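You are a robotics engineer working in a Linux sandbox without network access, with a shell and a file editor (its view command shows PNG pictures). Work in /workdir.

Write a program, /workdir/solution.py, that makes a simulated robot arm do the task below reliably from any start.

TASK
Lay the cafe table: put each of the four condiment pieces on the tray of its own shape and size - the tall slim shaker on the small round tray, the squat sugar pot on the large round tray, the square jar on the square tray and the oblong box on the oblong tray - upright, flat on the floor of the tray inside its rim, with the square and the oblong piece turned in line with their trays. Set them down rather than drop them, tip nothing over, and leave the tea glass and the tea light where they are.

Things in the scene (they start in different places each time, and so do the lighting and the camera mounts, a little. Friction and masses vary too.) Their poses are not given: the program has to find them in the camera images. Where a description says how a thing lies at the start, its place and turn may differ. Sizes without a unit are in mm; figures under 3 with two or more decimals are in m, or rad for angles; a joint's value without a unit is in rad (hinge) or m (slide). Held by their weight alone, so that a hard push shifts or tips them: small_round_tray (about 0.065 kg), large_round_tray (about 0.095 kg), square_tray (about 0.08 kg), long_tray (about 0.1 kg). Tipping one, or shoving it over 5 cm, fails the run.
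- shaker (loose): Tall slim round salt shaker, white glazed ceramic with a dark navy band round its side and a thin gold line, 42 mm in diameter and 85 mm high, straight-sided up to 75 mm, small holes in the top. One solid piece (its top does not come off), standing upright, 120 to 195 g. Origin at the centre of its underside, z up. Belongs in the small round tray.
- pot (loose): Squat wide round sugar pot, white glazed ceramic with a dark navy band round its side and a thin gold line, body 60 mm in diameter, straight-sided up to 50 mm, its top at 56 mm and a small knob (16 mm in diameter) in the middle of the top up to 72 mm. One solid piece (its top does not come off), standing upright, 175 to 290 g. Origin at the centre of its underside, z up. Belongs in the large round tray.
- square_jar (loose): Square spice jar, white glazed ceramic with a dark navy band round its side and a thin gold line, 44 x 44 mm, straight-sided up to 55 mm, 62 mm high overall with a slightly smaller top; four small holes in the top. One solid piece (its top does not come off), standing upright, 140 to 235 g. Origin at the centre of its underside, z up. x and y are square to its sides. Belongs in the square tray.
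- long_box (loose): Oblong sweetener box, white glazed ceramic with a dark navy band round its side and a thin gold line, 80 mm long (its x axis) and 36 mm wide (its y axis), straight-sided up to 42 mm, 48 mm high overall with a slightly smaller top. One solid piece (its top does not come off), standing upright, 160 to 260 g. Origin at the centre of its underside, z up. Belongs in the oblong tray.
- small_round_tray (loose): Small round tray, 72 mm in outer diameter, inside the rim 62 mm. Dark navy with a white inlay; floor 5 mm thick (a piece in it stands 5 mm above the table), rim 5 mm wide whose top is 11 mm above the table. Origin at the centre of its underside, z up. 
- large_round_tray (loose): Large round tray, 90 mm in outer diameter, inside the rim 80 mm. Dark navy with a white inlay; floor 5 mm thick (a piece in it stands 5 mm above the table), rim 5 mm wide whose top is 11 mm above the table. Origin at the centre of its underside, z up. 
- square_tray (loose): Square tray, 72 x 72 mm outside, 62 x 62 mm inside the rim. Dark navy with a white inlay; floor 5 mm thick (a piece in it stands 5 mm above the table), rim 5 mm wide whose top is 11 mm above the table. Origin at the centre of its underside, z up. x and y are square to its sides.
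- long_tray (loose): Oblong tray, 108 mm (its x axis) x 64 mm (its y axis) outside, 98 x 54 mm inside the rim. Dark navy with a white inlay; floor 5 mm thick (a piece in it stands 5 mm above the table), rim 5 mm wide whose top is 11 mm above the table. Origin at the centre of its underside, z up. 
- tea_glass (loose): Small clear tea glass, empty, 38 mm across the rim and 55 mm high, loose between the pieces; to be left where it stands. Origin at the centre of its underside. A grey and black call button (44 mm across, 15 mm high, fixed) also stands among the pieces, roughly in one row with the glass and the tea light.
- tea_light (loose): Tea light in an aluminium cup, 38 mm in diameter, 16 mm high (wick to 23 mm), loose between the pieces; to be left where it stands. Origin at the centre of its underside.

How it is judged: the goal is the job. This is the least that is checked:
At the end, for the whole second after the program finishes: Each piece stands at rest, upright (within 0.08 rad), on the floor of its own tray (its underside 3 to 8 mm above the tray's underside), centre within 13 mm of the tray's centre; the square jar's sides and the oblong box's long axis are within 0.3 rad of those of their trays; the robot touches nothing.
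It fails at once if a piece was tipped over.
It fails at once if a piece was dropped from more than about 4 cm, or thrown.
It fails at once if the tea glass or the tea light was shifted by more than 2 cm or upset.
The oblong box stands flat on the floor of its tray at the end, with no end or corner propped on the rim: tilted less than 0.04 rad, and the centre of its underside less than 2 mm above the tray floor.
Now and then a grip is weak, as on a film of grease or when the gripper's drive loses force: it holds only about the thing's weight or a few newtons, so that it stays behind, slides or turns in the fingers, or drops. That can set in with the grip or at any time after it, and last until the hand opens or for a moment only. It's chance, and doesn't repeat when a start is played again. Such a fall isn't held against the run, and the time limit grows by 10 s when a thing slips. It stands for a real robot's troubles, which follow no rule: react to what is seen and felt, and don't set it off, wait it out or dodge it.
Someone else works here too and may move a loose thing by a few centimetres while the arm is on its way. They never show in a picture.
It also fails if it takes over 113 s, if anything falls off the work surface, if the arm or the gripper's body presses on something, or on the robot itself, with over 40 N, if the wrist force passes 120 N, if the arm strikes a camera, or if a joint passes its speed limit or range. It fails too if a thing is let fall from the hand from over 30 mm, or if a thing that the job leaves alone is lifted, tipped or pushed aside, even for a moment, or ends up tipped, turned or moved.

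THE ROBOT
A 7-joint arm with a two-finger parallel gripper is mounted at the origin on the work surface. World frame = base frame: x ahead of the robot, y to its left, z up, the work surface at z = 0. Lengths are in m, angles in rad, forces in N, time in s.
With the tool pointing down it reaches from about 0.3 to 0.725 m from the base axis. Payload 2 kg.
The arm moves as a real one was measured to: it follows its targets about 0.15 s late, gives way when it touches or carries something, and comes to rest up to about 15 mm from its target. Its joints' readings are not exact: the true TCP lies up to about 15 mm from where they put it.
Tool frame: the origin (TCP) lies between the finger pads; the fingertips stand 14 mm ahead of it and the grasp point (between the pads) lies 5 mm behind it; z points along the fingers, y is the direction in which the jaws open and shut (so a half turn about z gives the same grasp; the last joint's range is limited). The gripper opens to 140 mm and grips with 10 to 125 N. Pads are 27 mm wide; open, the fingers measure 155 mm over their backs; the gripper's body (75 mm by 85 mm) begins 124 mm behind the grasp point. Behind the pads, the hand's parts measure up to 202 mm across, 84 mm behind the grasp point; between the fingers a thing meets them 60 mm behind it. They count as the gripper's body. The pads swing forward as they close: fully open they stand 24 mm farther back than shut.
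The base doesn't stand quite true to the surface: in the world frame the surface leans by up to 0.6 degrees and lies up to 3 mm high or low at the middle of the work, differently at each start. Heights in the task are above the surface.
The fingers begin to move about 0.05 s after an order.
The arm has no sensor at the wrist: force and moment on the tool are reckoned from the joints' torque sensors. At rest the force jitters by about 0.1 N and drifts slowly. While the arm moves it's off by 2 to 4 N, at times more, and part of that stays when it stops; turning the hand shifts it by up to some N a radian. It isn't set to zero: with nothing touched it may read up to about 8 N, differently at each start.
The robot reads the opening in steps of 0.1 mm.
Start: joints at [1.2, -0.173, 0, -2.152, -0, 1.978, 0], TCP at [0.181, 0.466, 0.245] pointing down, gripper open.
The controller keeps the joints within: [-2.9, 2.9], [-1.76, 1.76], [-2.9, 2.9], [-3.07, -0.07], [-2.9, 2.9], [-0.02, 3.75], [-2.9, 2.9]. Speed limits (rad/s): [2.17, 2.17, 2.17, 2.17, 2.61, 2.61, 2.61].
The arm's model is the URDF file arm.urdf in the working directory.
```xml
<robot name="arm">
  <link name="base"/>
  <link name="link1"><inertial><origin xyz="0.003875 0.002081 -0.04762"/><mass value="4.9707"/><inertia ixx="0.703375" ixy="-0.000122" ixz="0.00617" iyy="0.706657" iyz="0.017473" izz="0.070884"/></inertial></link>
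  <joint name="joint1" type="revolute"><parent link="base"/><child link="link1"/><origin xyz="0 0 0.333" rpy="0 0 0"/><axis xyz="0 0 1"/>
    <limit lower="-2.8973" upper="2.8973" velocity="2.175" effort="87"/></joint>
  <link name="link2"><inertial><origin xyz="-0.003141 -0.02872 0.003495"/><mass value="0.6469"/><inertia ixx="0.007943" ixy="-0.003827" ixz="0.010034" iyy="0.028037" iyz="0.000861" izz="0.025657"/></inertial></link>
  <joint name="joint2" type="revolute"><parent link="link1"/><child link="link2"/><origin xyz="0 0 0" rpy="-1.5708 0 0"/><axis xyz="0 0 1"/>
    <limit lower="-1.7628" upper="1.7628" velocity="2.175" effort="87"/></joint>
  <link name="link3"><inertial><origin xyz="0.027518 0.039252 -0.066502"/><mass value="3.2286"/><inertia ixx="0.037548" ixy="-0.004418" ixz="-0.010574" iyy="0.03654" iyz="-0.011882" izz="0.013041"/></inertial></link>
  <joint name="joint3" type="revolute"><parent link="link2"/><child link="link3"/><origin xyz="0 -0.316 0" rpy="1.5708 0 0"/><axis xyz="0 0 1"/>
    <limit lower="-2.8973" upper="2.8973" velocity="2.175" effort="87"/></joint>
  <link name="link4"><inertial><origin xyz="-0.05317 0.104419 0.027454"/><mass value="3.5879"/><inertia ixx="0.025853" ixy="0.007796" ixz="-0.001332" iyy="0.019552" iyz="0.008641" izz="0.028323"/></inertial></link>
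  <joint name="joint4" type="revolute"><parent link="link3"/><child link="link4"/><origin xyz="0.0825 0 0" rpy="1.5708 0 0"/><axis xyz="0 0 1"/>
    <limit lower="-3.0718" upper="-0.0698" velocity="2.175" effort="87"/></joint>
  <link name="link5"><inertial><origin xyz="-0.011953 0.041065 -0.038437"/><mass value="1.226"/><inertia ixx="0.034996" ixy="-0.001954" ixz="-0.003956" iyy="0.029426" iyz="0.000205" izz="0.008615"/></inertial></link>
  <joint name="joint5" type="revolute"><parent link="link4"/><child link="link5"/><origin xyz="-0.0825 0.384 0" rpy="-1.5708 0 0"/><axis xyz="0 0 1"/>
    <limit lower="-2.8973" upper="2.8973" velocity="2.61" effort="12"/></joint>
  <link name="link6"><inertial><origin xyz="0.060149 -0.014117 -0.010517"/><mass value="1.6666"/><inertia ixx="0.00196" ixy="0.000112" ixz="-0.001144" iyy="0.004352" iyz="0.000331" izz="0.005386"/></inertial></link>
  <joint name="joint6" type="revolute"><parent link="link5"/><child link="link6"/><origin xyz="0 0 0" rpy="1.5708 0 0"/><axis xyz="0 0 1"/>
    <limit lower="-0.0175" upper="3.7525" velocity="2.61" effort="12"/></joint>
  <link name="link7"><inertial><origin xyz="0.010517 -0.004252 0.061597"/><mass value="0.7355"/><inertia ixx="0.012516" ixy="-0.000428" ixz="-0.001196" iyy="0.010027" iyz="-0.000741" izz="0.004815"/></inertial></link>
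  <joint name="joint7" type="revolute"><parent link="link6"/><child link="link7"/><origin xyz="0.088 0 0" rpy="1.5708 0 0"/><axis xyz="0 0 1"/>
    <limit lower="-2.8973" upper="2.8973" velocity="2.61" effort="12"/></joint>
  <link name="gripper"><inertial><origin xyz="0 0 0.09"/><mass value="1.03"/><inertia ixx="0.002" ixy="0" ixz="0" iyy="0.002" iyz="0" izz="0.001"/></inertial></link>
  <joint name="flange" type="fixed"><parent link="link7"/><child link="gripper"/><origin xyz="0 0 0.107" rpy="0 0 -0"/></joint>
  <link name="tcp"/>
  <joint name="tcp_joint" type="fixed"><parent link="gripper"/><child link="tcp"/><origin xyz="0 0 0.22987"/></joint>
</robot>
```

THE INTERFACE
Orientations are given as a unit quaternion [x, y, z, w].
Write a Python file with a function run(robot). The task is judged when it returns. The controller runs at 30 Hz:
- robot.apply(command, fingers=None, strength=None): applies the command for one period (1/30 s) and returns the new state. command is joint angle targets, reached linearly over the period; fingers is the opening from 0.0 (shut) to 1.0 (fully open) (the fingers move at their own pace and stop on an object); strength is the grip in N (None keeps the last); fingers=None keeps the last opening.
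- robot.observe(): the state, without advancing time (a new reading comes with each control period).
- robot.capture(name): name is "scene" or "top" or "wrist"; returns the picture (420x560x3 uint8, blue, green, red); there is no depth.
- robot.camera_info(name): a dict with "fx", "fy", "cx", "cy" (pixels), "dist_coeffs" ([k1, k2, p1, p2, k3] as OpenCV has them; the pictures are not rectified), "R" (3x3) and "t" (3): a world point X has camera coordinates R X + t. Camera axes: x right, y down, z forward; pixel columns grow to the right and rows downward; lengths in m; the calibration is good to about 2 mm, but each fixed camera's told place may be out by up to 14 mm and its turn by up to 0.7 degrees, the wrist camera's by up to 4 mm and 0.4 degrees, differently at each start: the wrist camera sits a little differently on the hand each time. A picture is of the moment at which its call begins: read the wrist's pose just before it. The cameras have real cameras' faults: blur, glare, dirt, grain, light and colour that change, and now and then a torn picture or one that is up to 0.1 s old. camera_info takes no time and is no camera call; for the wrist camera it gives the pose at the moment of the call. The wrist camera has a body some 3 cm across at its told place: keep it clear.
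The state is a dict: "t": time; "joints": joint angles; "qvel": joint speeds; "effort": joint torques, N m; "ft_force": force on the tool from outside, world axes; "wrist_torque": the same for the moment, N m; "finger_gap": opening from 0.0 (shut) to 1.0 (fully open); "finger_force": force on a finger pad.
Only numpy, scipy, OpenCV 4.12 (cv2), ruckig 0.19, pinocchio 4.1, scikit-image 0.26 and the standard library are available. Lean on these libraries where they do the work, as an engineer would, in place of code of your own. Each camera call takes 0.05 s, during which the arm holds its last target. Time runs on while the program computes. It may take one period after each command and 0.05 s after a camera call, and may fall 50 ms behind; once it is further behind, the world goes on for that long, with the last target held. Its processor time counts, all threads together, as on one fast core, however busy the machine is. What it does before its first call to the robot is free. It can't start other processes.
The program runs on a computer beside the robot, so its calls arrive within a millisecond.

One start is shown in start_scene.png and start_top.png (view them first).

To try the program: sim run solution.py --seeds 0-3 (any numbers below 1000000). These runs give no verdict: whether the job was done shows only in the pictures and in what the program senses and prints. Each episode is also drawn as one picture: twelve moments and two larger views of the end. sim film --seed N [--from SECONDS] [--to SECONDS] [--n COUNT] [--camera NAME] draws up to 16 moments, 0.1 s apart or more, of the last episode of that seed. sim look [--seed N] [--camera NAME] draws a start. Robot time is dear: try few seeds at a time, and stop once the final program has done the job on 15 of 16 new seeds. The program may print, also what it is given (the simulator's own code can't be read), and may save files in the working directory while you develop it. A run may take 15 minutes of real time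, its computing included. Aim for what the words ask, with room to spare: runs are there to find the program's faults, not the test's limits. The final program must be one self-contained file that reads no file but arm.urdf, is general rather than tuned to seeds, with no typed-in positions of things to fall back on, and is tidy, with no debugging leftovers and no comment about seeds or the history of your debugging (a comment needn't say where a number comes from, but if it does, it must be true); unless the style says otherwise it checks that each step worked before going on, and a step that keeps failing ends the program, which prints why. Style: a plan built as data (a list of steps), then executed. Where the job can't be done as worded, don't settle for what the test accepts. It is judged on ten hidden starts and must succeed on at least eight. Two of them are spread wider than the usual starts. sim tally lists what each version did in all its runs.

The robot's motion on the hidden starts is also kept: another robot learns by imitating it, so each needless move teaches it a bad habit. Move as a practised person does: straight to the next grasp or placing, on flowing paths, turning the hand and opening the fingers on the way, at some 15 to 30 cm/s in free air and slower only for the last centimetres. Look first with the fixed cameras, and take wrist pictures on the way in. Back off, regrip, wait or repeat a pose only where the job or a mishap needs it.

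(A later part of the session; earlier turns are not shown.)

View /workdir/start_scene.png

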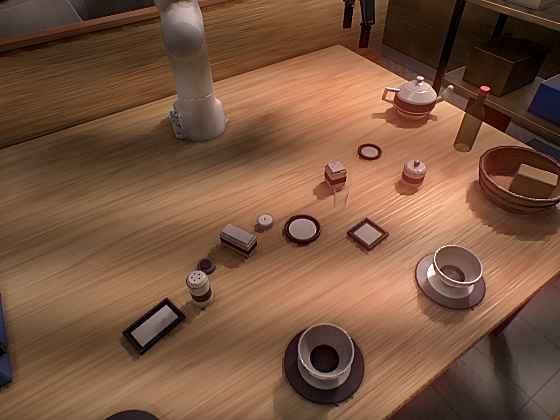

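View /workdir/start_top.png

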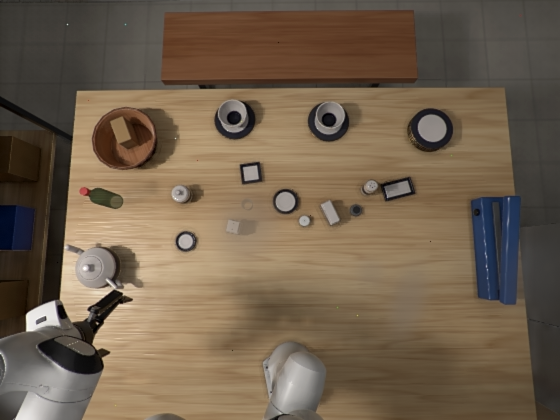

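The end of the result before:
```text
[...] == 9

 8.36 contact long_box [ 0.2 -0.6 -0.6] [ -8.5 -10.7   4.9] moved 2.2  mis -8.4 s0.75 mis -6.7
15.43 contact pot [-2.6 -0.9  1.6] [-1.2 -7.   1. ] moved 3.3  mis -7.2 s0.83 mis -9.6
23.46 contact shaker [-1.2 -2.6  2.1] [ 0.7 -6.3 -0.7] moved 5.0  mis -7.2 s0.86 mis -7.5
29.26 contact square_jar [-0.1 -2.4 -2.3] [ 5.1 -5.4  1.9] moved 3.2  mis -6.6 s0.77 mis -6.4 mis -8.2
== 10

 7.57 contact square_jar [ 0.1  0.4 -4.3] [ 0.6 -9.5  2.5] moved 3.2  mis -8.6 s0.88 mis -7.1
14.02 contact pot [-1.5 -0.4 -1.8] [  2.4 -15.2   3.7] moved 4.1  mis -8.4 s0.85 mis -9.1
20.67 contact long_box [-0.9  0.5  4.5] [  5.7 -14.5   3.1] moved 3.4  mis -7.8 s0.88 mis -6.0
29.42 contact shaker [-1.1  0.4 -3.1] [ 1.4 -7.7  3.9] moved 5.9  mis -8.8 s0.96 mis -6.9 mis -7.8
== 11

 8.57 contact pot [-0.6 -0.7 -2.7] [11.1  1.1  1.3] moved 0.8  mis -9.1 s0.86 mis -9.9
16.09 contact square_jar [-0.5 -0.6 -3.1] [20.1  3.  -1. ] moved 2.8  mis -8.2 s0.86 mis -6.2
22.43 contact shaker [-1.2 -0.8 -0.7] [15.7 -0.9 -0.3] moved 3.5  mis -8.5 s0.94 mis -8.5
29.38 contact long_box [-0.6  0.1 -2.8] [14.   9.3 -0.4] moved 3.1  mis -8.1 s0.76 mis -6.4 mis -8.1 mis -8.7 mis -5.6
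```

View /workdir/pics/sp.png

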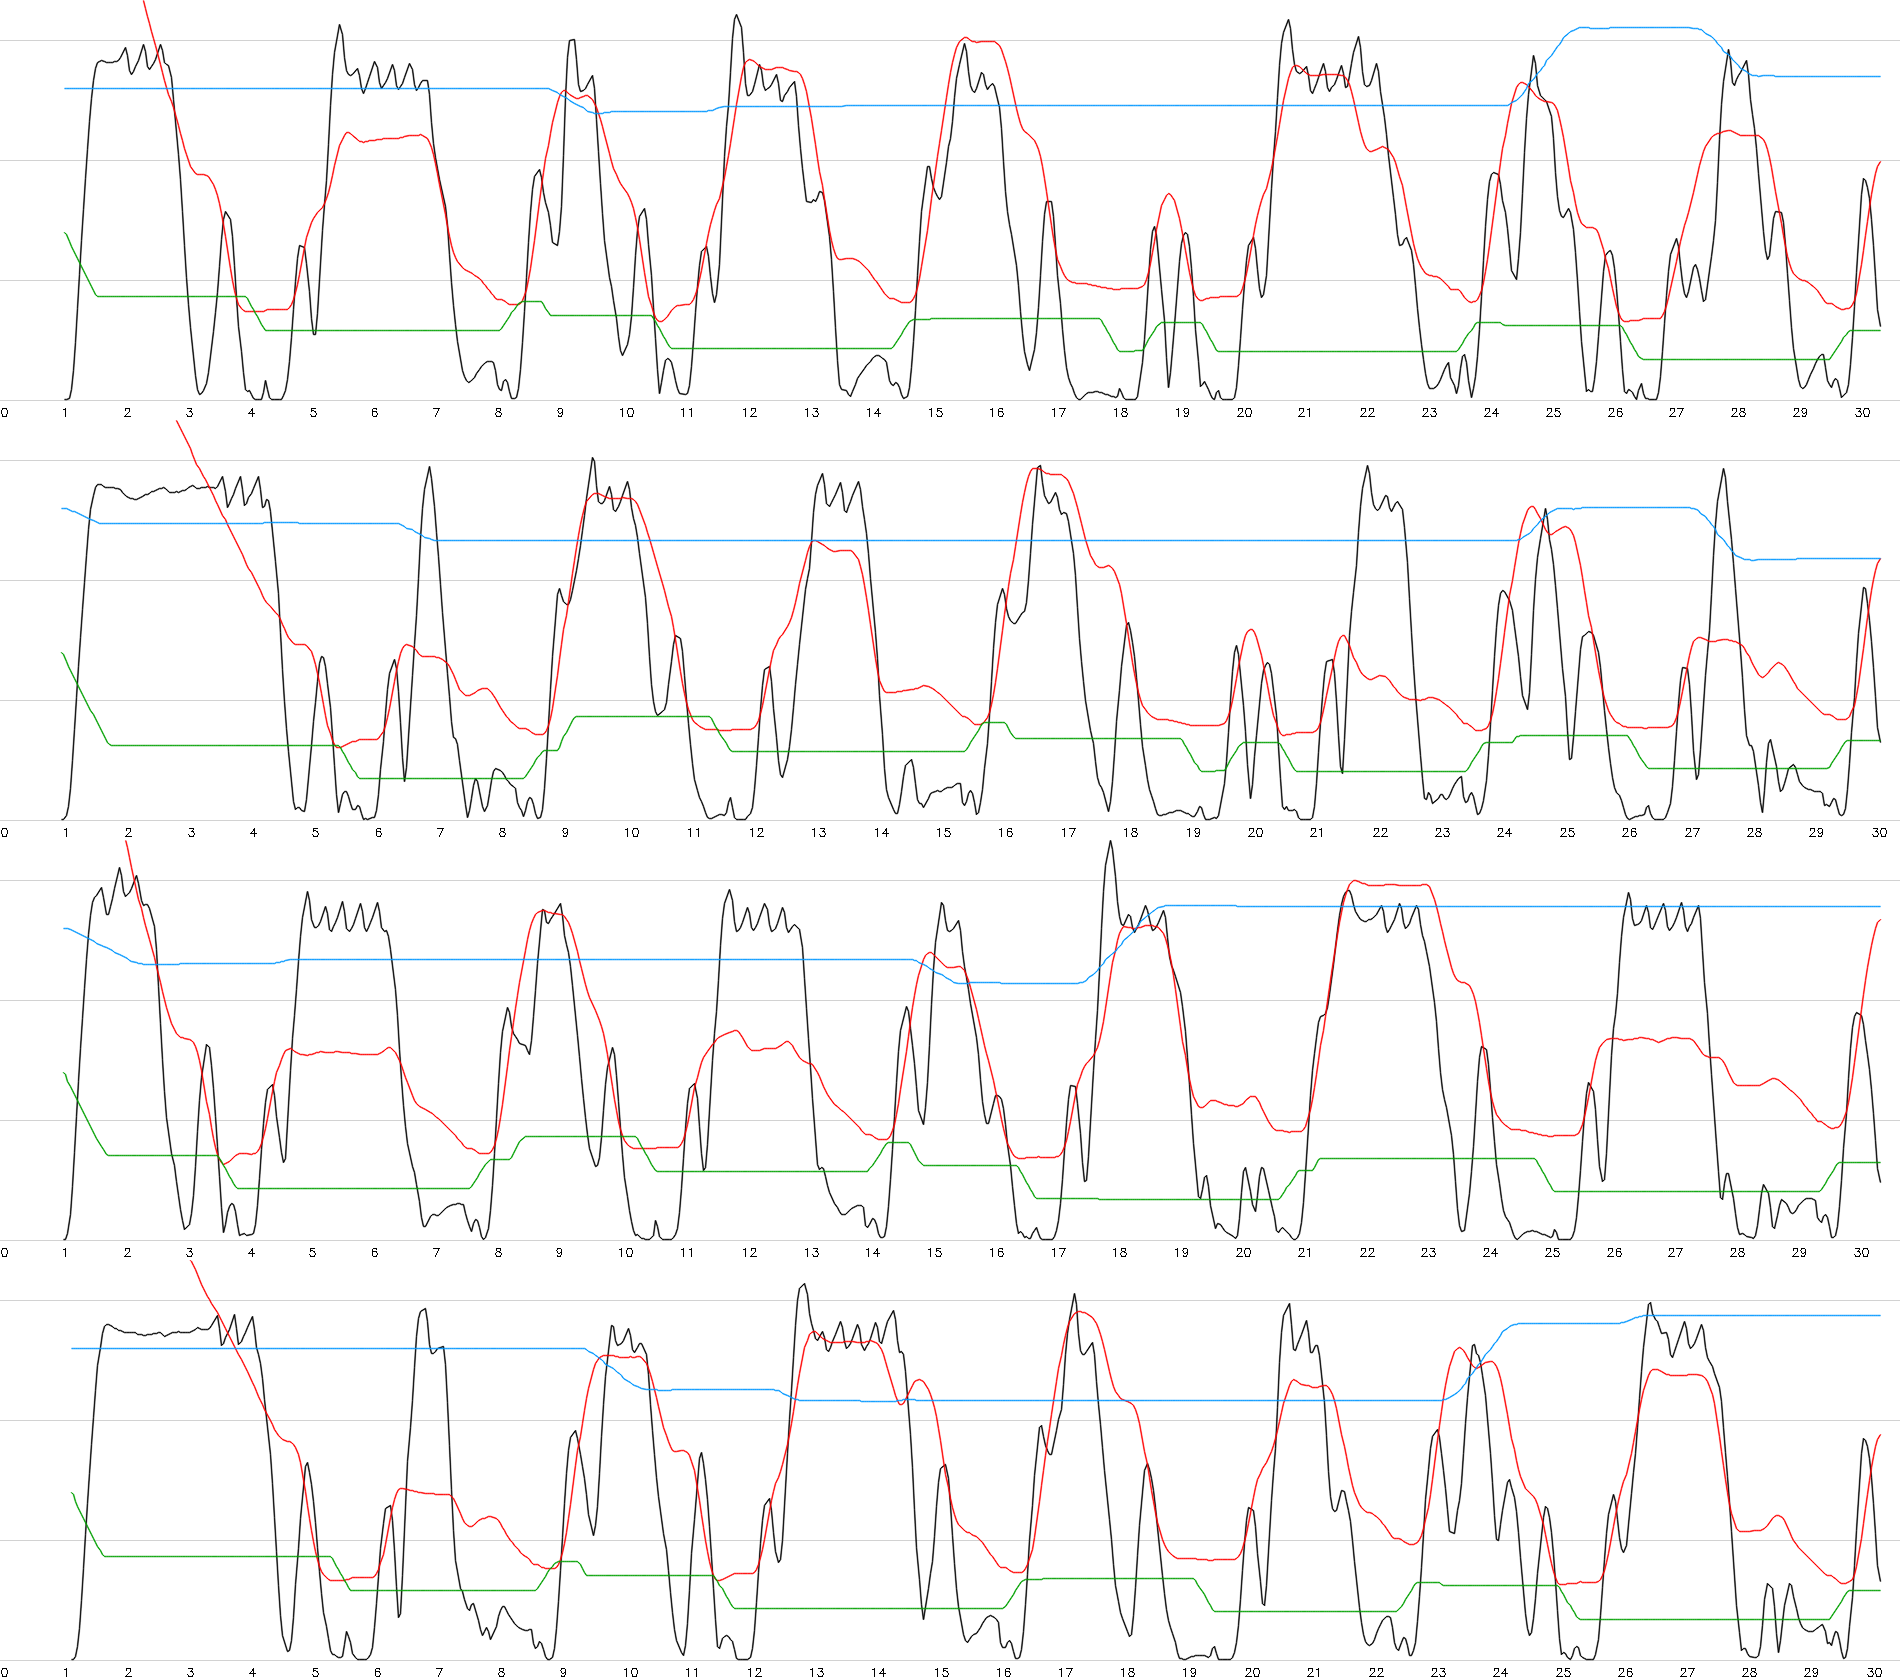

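```bash
cd /workdir; cat > dev/js.py <<'E'
import sys,pickle; sys.path.insert(0,'dev'); from kin import *
np.set_printoptions(precision=2,suppress=True,linewidth=200)
for seed in sys.argv[1:]:
    log,pics,D=pickle.load(open(f'data/run_{seed}.pkl','rb'))
    v=np.array([l[2]['qvel'] for l in log])/M.velocityLimit; i,j=np.unravel_index(abs(v).argmax(),v.shape); print(seed,abs(v).max(0),log[i][2]['t'],log[i][3],v[max(i-6,0):i+6,j])
E
python3 dev/js.py 4 8 9 11
```

```text
4 [0.26 0.34 0.01 0.52 0.02 0.21 0.79] 6.2083 [0.68 0.06 0.07 0.49 0.  ] [-0.31 -0.41 -0.52 -0.59 -0.64 -0.68 -0.79 -0.64 -0.67 -0.71 -0.71 -0.69]
8 [0.3  0.37 0.02 0.55 0.02 0.22 0.82] 24.8167 [0.44 0.11 0.13 1.35 0.  ] [-0.24 -0.34 -0.46 -0.55 -0.62 -0.67 -0.82 -0.69 -0.71 -0.76 -0.76 -0.75]
9 [0.45 0.37 0.02 0.5  0.03 0.18 0.79] 27.625 [0.46 0.25 0.08 0.67 0.  ] [0.33 0.43 0.55 0.62 0.67 0.7  0.79 0.65 0.67 0.7  0.68 0.65]
11 [0.42 0.38 0.02 0.6  0.03 0.19 0.57] 23.675 [ 0.64 -0.01  0.13  0.78  0.  ] [-0.21 -0.27 -0.36 -0.44 -0.49 -0.53 -0.6  -0.57 -0.53 -0.51 -0.49 -0.45]
```

```bash
cd /workdir; python3 - <<'E'
import sys; sys.path.insert(0,'dev'); from ed import Ed
e=Ed()
e.rep("0.1), 0.5, 1.4)","0.1), 0.5, 1.25)")
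e.rep("glide.advance(dt) for","glide.advance(self.pace * dt) for")
e.rep("        self.finger_speed = 0.1\n","        self.finger_speed = 0.1\n        self.pace = 1.0       # slows the reference when a joint nears its speed limit\n")
e.rep("        self.joints, self.joint_speeds = joints, speeds\n","""        self.joints, self.joint_speeds = joints, speeds
        self.pace += 0.5 * (min(1.0, self.pace * 0.6 / (np.max(np.abs(speeds) / self.model.velocityLimit) + 1e-6)) - self.pace)
""")
e.rep("+ below + 10 * MM\n","+ below + 12 * MM\n")
e.rep("if crossing and confirmed and off < 5 * MM and np.abs(goal[3:] - arm.reference[3:]).max() < 0.04:",
"""funnel = np.clip(4 * MM + 0.4 * (arm.reference[2] - gate), 4 * MM, 12 * MM)
            if crossing and confirmed and norm(way) < funnel and np.abs(goal[3:] - arm.reference[3:]).max() < 12 * funnel:""")
e.rep("confirmed = off < 0.045","confirmed = off < 0.07")
e.rep("self.travel(tray, aim_unless_slipping, radius, 0.015)","self.travel(tray, aim_unless_slipping, carry_radius(piece), CARRY_ARC)")
e.rep("        radius = np.hypot(shape.length, shape.width * (not shape.round)) / 2 + 27 * MM\n","")
e.rep("> radius for name, pose in self.poses.items())","> carry_radius(piece) for name, pose in self.poses.items())")
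e.rep("def steps_for",'''def carry_radius(piece):
    """Things nearer than this to a carried piece's centre are passed over."""
    shape = SHAPES[piece]
    return np.hypot(shape.length, 0 if shape.round else shape.width) / 2 + 27 * MM


def steps_for''')
e.rep("MOST_FAILURES =","CARRY_ARC = 18 * MM       # how far a carry rises above the line between its ends\nREACH_ARC = 40 * MM       # the same for the empty hand\nMOST_FAILURES =")
e.rep("grasp.width / 2 + 40 * MM, 0.04,","grasp.width / 2 + 40 * MM, REACH_ARC,")
e.between("        forces, start = deque(maxlen=10)","        arm.lift.aim(goal[2])\n        dbg",'''        forces, start, first_goal = deque(maxlen=10), arm.time, aim()[0]
        while arm.time - start < 3:
            goal, _ = aim()
            above, off = arm.pose.translation[2] - goal[2], norm(goal[:2] - arm.pose.translation[:2])
            if above < 9 * MM and off < 4 * MM:
                break
            arm.aim(goal)
            if arm.reference[2] - goal[2] > 12 * MM:
                arm.lift.run_at(-np.clip(2.4 * (arm.reference[2] - goal[2]) + 0.01, 0, 0.15))
            else:
                arm.lift.aim(goal[2])
            self.carry_on(piece, above > 0.02)
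            forces.append(arm.state["ft_force"][2])
            if forces[-1] > np.median(forces) + 7 or norm((goal - first_goal)[:2]) > 11 * MM:
                raise Mishap(f"the way down to the {piece} was not clear", [Step("find", piece), self.step])
''')
e.rep('''        arm.lift.aim(base + 40 * MM)
''','''        clear = self.table.clear_height(arm.reference, self.poses[TRAY_OF[piece]].translation, carry_radius(piece))
        arm.lift.aim(base + max(clear - self.table.drift[2] + HEADROOM, 23 * MM + CARRY_ARC))
''')
e.rep("top + HEADROOM + 10 * MM)","top + REACH_ARC)")
e.save()
E
cat > dev/drop.py <<'E'

# emulated mid-carry slip: the fingers open for a moment, DELAY s after the n-th grip
_ap=_Rec.apply; _st=dict(n=0,t0=None,was=False)
def _apply(s,c,fingers=None,strength=None):
    st=s.r.observe(); h=st['finger_force']>30
    k=int(abs(s.r.camera_info('top')['t'][0])*1e7)%100000
    if h and not _st['was'] and (_st['t0'] is None or st['t']-_st['t0']>2.6):
        _st['n']+=1; _st['t0']=st['t']; _st['gap']=st['finger_gap']
    _st['was']=h
    if _st['t0'] and _st['n'] in DROPS and 0<st['t']-_st['t0']-DROPS[_st['n']][0]<DROPS[_st['n']][1]: fingers=_st['gap']+.04
    return _ap(s,c,fingers,strength)
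_Rec.apply=_apply
E
cat > dev/god.sh <<'E'
#!/bin/bash
cd /workdir; (cat solution.py dev/rec.py dev/drop.py; echo "DROPS=$2") > trial.py
sim run trial.py --seeds $1 > data/out.txt; cat data/out.txt
awk '/^seed [0-9]+:/{s=$2; sub(":","",s)} /^ *key /{system("mv data/r_"$2".pkl data/run_"s".pkl")}' data/out.txt
E
chmod +x dev/god.sh; dev/god.sh 12-15 "{1:(1.3,.2),3:(1.6,.2),5:(1.1,.2),7:(1.5,.2)}"; python3 dev/speed.py 12 13 14 15
```

```text
seed 12: stopped at 48.33 s: the program stopped with an error, or used up its computing time (48.33 s, 1.43 s of it while the program computed)
  peaks (forces smoothed over 0.04 s; joint_speed as a share of its limit): {'wrist_N': 8.93, 'joint_speed': 0.6}
  printed:
    Exception ignored in: <_io.BufferedWriter name='/workdir/data/r_40219.pkl'>
    Traceback (most recent call last):
      File "/workdir/trial.py", line 1150, in run
        _pk.dump((r.log,r.pics,_DBG),open(f'/workdir/data/r_{k}.pkl','wb'))
    OSError: [Errno 27] File too large
    Traceback (most recent call last):
      File "/workdir/trial.py", line 1150, in run
        _pk.dump((r.log,r.pics,_DBG),open(f'/workdir/data/r_{k}.pkl','wb'))
        ~~~~~~~~^^^^^^^^^^^^^^^^^^^^^^^^^^^^^^^^^^^^^^^^^^^^^^^^^^^^^^^^^^^
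    OSError: [Errno 27] File too large
    5.3 s, place: the square_jar slipped out of the fingers
    5.6 s, find: the square_jar is not to be seen standing anywhere
    10.3 s, place: the square_jar is slipping
    26.4 s, place: the pot slipped out of the fingers
    29.7 s, pick: the grip on the pot is weak
    40.9 s, check: the long_box does not stand inside its tray
    The table is laid after 48.0 s
    key 40219
seed 13: ran (31.16 s, 1.57 s of it while the program computed)
  peaks (forces smoothed over 0.04 s; joint_speed as a share of its limit): {'wrist_N': 10.63, 'joint_speed': 0.54}; upsets: ['shaker was moved 32 mm at 15.7 s']
  printed:
    5.8 s, place: the long_box slipped out of the fingers
    9.0 s, pick: the grip on the long_box is weak
    16.5 s, place: the square_jar slipped out of the fingers
    19.5 s, pick: the fingers closed to 60 mm, not on the square_jar
    22.8 s, pick: the fingers closed to 60 mm, not on the square_jar
    26.0 s, pick: the fingers closed to 60 mm, not on the square_jar
    29.2 s, pick: the fingers closed to 60 mm, not on the square_jar
    Giving up: the step 'pick' failed 4 times
    key 22299
seed 14: ran (10.39 s, 1.32 s of it while the program computed)
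  peaks (forces smoothed over 0.04 s; joint_speed as a share of its limit): {'wrist_N': 5.24, 'joint_speed': 0.45}
  printed:
    5.6 s, place: the square_jar slipped out of the fingers
    6.3 s, find: the square_jar is not to be seen standing anywhere
    6.9 s, find: the square_jar is not to be seen standing anywhere
    7.5 s, find: the square_jar is not to be seen standing anywhere
    8.2 s, find: the square_jar is not to be seen standing anywhere
    Giving up: the step 'find' failed 4 times
    key 21261
seed 15: ran (10.23 s, 1.13 s of it while the program computed)
  peaks (forces smoothed over 0.04 s; joint_speed as a share of its limit): {'wrist_N': 6.32, 'joint_speed': 0.35}
  printed:
    5.8 s, place: the pot slipped out of the fingers
    6.3 s, find: the pot is not to be seen standing anywhere
    6.9 s, find: the pot is not to be seen standing anywhere
    7.5 s, find: the pot is not to be seen standing anywhere
    8.1 s, find: the pot is not to be seen standing anywhere
    Giving up: the step 'find' failed 4 times
    key 42193
seed 12 drawn, picture: /workdir/pics/film_37_12.png
seed 13 drawn, picture: /workdir/pics/film_37_13.png
seed 14 drawn, picture: /workdir/pics/film_37_14.png
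seed 15 drawn, picture: /workdir/pics/film_37_15.png
4 run
Traceback (most recent call last):
  File "/workdir/dev/speed.py", line 6, in <module>
    log,pics,D=pickle.load(open(f'data/run_{seed}.pkl','rb'))
               ~~~~~~~~~~~^^^^^^^^^^^^^^^^^^^^^^^^^^^^^^^^^^^
_pickle.UnpicklingError: pickle data was truncated
```

```bash
cd /workdir; wc -l solution.py; cat > dev/last.py <<'E'
import sys,pickle,cv2,numpy as np
r=[]
for s in sys.argv[1:]:
    log,pics,D=pickle.load(open(f'data/run_{s}.pkl','rb')); r.append(np.vstack([pics[-1][3],pics[-2][3]]))
cv2.imwrite('pics/l.png',np.hstack(r))
E
python3 dev/last.py 13 14 15; python3 dev/an.py 13 find; python3 dev/an.py 14 find 0 6.5; python3 dev/an.py 15 find 0 6.5
```

View /workdir/pics/l.png

View /workdir/pics/film_37_12.png

```text
1120 solution.py
 6.74 find  long_box          s0.28 f0.28 v1.00 [625.4 398.4   3.3] d [-21.8 170.6 -66.8] [  -0.1   -0.1 -105.7]
 6.74 find  long_box          s0.36 f0.36 v1.00 [547.6 148.6   3.1] d [-99.6 -79.2 -67. ] [  -0.1   -0.1 -107.9]
 6.74 find  long_box          s0.24 f0.24 v1.00 [521.6 305.2   3.2] d [-125.5   77.4  -66.9] [  -0.1   -0.1 -108.1]
 6.74 find  long_box          s0.82 f0.82 v0.82 [647.4 233.2   1.5] d [  0.2   5.4 -68.6] [  -0.2   -0.  -179.7]
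 6.74 find  long_box          s0.42 f0.42 v1.00 [306.2 605.6   3.2] d [-341.   377.8  -67. ] [  0.2   0.  158.9]
 6.74 find  long_box          s0.33 f0.33 v1.00 [ 362.6 -660.4    3.4] d [-284.6 -888.2  -66.7] [  0.2   0.  161. ]
 6.74 find  long_box          s0.42 f0.42 v1.00 [374.7 651.    3.2] d [-272.5  423.3  -66.9] [ -0.1  -0.1 -98.1]
 6.74 find  long_box          s0.20 f0.20 v0.09 [674.7 201.4   3.2] d [ 27.5 -26.4 -66.9] [ -0.   -0.1 -58.9]
 6.74 find  long_box          s0.69 f0.69 v1.00 [641.4 235.2   3.2] d [ -5.8   7.4 -66.9] [  -0.2   -0.  -178.8]
 6.74 find  long_box          s0.20 f0.20 v1.00 [248.4 153.8   3.2] d [-398.7  -74.   -66.9] [  -0.1   -0.1 -107.4]
 6.74 find  long_box          s0.21 f0.21 v0.73 [555.  143.8   3.1] d [-92.2 -84.  -67. ] [  -0.1   -0.1 -107.2]
 6.74 find  long_box          s0.69 f0.69 v1.00 [641.4 235.3   3.2] d [ -5.8   7.5 -66.9] [  -0.2   -0.  -178.9]
16.86 find  square_jar        s0.48 f0.48 v0.55 [ 406.1 -123.5    5.9] d [ -71.4   -0.3 -105.1] [  0.5  -2.  -18.1]
16.86 find  square_jar        s0.64 f0.64 v0.20 [438.4 -58.3   5.9] d [ -39.1   64.8 -105.1] [ 1.2 -1.7 25.8]
16.86 find  square_jar        s0.49 f0.49 v0.41 [467.   18.3   6. ] d [ -10.5  141.4 -105. ] [ 1.1 -1.8 17.1]
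16.86 find  square_jar        s0.10 f0.10 v0.70 [ 491.7 -150.     5.8] d [  14.2  -26.9 -105.2] [  0.2  -2.1 -34.2]
16.86 find  square_jar        s0.51 f0.51 v1.00 [337.3 612.7   5.8] d [-140.2  735.8 -105.2] [  0.6  -2.  -13.4]
16.86 find  square_jar        s0.32 f0.32 v1.00 [ 374.1 -649.8    5.7] d [-103.4 -526.7 -105.3] [  0.2  -2.1 -33.7]
16.86 find  square_jar        s0.81 f0.81 v0.98 [462.  -51.8   5.9] d [ -15.5   71.3 -105.1] [ 1.2 -1.7 26.5]
16.86 find  square_jar        s0.72 f0.72 v0.45 [ 450.3 -126.9    5.9] d [ -27.2   -3.8 -105.1] [  0.6  -2.  -13.1]
16.86 find  square_jar        s0.46 f0.46 v1.00 [468.3 -55.2   6.1] d [  -9.2   67.9 -104.9] [ 1.2 -1.7 27.4]
16.86 find  square_jar        s0.61 f0.61 v0.54 [ 389.  -117.4    6.2] d [ -88.5    5.8 -104.8] [ -0.2  -2.1 -56.2]
16.86 find  square_jar        s0.14 f0.14 v1.00 [278.4 120.8   5.8] d [-199.2  243.9 -105.2] [ 1.6 -1.4 51. ]
16.86 find  square_jar        s0.23 f0.23 v0.79 [ 483.6 -124.6    5.9] d [   6.1   -1.5 -105.1] [  0.2  -2.1 -35.9]
20.79 find  square_jar        s0.83 f0.83 v1.00 [457.  -58.3   5.2] d [ 1.3 -2.2  0.9] [-0.   0.   4.4]
20.79 find  square_jar        s0.13 f0.13 v0.98 [359.6 130.2   4.2] d [-96.  186.3  -0.1] [ -0.    0.  -59.3]
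20.79 find  square_jar        s0.15 f0.15 v0.62 [ 317.6 -147.9    3.7] d [-138.   -91.8   -0.5] [  0.   -0.  -63.8]
20.79 find  square_jar        s0.80 f0.80 v1.00 [457.6 -57.5   4.5] d [ 2.  -1.4  0.3] [-0.  0.  5.]
20.79 find  square_jar        s0.28 f0.28 v1.00 [352.1 617.5   4.1] d [-103.5  673.6   -0.1] [  0.    0.  -13.2]
20.79 find  square_jar        s0.33 f0.33 v1.00 [ 365.3 -649.8    4. ] d [ -90.4 -593.7   -0.2] [ -0.   -0.  -56.1]
20.79 find  square_jar        s0.36 f0.36 v1.00 [ 321.3 -639.     4.2] d [-134.3 -582.9   -0. ] [-0.   0.  -3.6]
20.79 find  square_jar        s0.00 f0.00 v0.00 [455.6 -56.1   4.2] d [ 0.   0.  -0.1] [  0.  -0. -59.]
20.79 find  square_jar        s0.52 f0.52 v1.00 [470.4 -56.9   4.4] d [14.7 -0.7  0.2] [0.  0.  5.9]
20.79 find  square_jar        s0.26 f0.26 v1.00 [ 225.5 -438.     4.5] d [-230.1 -381.8    0.2] [ -0.   0. -52.]
20.79 find  square_jar        s0.17 f0.17 v1.00 [233.5 266.    4.2] d [-222.1  322.1    0. ] [ -0.    0.  -53.6]
20.79 find  square_jar        s0.53 f0.53 v1.00 [470.7 -57.    4.5] d [15.  -0.9  0.2] [0.  0.  5.5]
24.02 find  square_jar        s0.79 f0.79 v1.00 [458.9 -61.    3.4] d [ 2.1 -2.6 -0.6] [-0.   0.   6.6]
24.02 find  square_jar        s0.09 f0.09 v1.00 [341.9 153.2   3.1] d [-115.   211.6   -1. ] [  0.   -0.  -63.3]
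24.02 find  square_jar        s0.22 f0.22 v0.61 [ 340.  -166.6    3.2] d [-116.9 -108.1   -0.9] [ -0.    0.  -60.7]
24.02 find  square_jar        s0.83 f0.83 v1.00 [457.9 -61.1   3.9] d [ 1.1 -2.7 -0.2] [-0.   0.   6.3]
24.02 find  square_jar        s0.37 f0.37 v1.00 [363.8 632.6   3. ] d [-93. 691.  -1.] [  0.    0.  -14.2]
24.02 find  square_jar        s0.31 f0.31 v1.00 [ 344.3 -648.3    3. ] d [-112.5 -589.9   -1. ] [-0.   0.  14.8]
24.02 find  square_jar        s0.25 f0.25 v1.00 [ 418.8 -649.2    2.9] d [ -38.  -590.8   -1.1] [-0.   0.  22.4]
24.02 find  square_jar        s0.00 f0.00 v0.00 [456.8 -58.4   3. ] d [ 0.  0. -1.] [  0.   -0.  -63.8]
24.02 find  square_jar        s0.54 f0.54 v0.97 [466.3 -56.4   2.7] d [ 9.4  2.  -1.4] [  0.    0.  -83.8]
24.02 find  square_jar        s0.24 f0.24 v1.00 [ 226.2 -437.7    3.3] d [-230.6 -379.3   -0.8] [ -0.    0.  -55.6]
24.02 find  square_jar        s0.16 f0.16 v1.00 [233.6 269.9   3.2] d [-223.3  328.3   -0.8] [ -0.    0.  -58.5]
24.02 find  square_jar        s0.50 f0.50 v1.00 [471.5 -59.1   3.2] d [14.7 -0.7 -0.8] [ 0.  -0.   3.2]
27.25 find  square_jar        s0.79 f0.79 v1.00 [459.4 -65.    3.3] d [ 2.  -2.8 -0.4] [-0.   0.   3.1]
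27.25 find  square_jar        s0.10 f0.10 v0.50 [350.7 172.1   2.9] d [-106.7  234.2   -0.8] [ -0.    0.  -67.9]
27.25 find  square_jar        s0.12 f0.12 v1.00 [ 524.2 -139.6    3.2] d [ 66.9 -77.5  -0.5] [ -0.    0.  -65.5]
27.25 find  square_jar        s0.79 f0.79 v1.00 [459.4 -65.2   3.4] d [ 2.  -3.1 -0.3] [-0.   0.   3.1]
27.25 find  square_jar        s0.43 f0.43 v1.00 [300.8 612.    2.9] d [-156.6  674.1   -0.9] [ 0.  -0.   1.3]
27.25 find  square_jar        s0.29 f0.29 v1.00 [ 374.  -646.1    2.9] d [ -83.4 -584.    -0.9] [ -0.   -0.  -53.5]
27.25 find  square_jar        s0.34 f0.34 v1.00 [ 326.6 -636.2    2.9] d [-130.8 -574.1   -0.8] [ -0.   -0.  -37.8]
27.25 find  square_jar        s0.00 f0.00 v0.00 [457.4 -62.1   2.9] d [ 0.   0.  -0.8] [  0.   -0.  -68.1]
27.25 find  square_jar        s0.51 f0.51 v1.00 [472.3 -63.5   3.1] d [14.9 -1.3 -0.6] [ 0.  -0.  -1.3]
27.25 find  square_jar        s0.24 f0.24 v1.00 [ 226.2 -440.     3.1] d [-231.1 -377.9   -0.6] [ -0.    0.  -60.9]
27.25 find  square_jar        s0.11 f0.11 v1.00 [235.7 254.8   3. ] d [-221.7  316.9   -0.7] [ -0.   0. -61.]
27.25 find  square_jar        s0.52 f0.52 v1.00 [472.7 -63.7   3.1] d [15.3 -1.6 -0.6] [ 0.  -0.  -1.3]
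 6.28 find  square_jar        s0.64 f0.64 v0.78 [626.6 -48.7   5.2] d [ 67.3 -25.8 -94.3] [ 1.6  0.8 71.9]
 6.28 find  square_jar        s0.19 f0.19 v1.00 [370.5 -73.5   4.9] d [-188.8  -50.6  -94.6] [ 1.7  0.  20.2]
 6.28 find  square_jar        s0.36 f0.36 v0.46 [516.3 -17.3   4.4] d [-43.    5.7 -95.1] [ 1.7  0.4 45.8]
 6.28 find  square_jar        s0.13 f0.13 v0.19 [529.5 -12.9   4.3] d [-29.9  10.  -95.2] [ 1.7  0.2 33. ]
 6.28 find  square_jar        s0.38 f0.38 v1.00 [336.6 602.9   4.4] d [-222.7  625.8  -95.1] [ 1.7  0.3 35.4]
 6.28 find  square_jar        s0.40 f0.40 v0.66 [430.7   2.7   4.4] d [-128.6   25.6  -95.1] [  1.3   1.4 111. ]
 6.28 find  square_jar        s0.35 f0.35 v0.86 [652.6 -26.2   4.4] d [ 93.3  -3.3 -95.1] [ 1.7  0.4 46.7]
 6.28 find  square_jar        s0.46 f0.46 v0.43 [534.9   6.3   4.4] d [-24.4  29.2 -95.1] [ 1.7  0.2 29.6]
 6.28 find  square_jar        s0.57 f0.57 v0.88 [643.4 -49.5   4.6] d [ 84.1 -26.6 -94.9] [ 1.6  0.8 71.2]
 6.28 find  square_jar        s0.27 f0.27 v1.00 [ 263.3 -440.6    4.8] d [-296.  -417.6  -94.7] [ 1.7  0.1 26.1]
 6.28 find  square_jar        s0.21 f0.21 v1.00 [ 265.8 -473.     4.7] d [-293.5 -450.1  -94.8] [ 1.7  0.1 26. ]
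 6.28 find  square_jar        s0.47 f0.47 v0.18 [528.5 -19.6   4.4] d [-30.8   3.4 -95.1] [ 1.5  1.  85.1]
 6.32 find  pot               s0.49 f0.49 v0.35 [607.1 122.7   5.5] d [ -14.4  -16.7 -102.9] [-0.  -0.3  0.2]
 6.32 find  pot               s0.31 f0.31 v0.77 [726.5 132.1   5.3] d [ 104.9   -7.2 -103. ] [-0.  -0.3  0.2]
 6.32 find  pot               s0.18 f0.18 v1.00 [752.9 -58.2   5.5] d [ 131.3 -197.5 -102.8] [-0.  -0.3  0.2]
 6.32 find  pot               s0.49 f0.49 v0.35 [607.1 122.6   5.5] d [ -14.4  -16.7 -102.9] [-0.  -0.3  0.2]
 6.32 find  pot               s0.39 f0.39 v1.00 [340.5 607.8   5.5] d [-281.1  468.4 -102.8] [-0.  -0.3  0.2]
 6.32 find  pot               s0.30 f0.30 v1.00 [ 396.7 -649.8    5.7] d [-224.9 -789.1 -102.7] [-0.  -0.3  0.2]
 6.32 find  pot               s0.44 f0.44 v0.67 [693.  219.1   5.7] d [  71.4   79.8 -102.7] [-0.  -0.3  0.2]
 6.32 find  pot               s0.01 f0.01 v0.00 [648.6 166.4   5.6] d [  27.    27.  -102.7] [-0.  -0.3  0.2]
 6.32 find  pot               s0.50 f0.50 v0.61 [616.2  90.3   5.7] d [  -5.4  -49.1 -102.7] [-0.  -0.3  0.2]
 6.32 find  pot               s0.17 f0.17 v1.00 [324.7 -32.7   5.6] d [-296.9 -172.1 -102.7] [-0.  -0.3  0.2]
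 6.32 find  pot               s0.20 f0.20 v1.00 [ 270.6 -415.1    5.7] d [-351.  -554.5 -102.7] [-0.  -0.3  0.2]
 6.32 find  pot               s0.43 f0.43 v0.67 [610.1 114.6   5.4] d [ -11.5  -24.8 -102.9] [-0.  -0.3  0.2]
```

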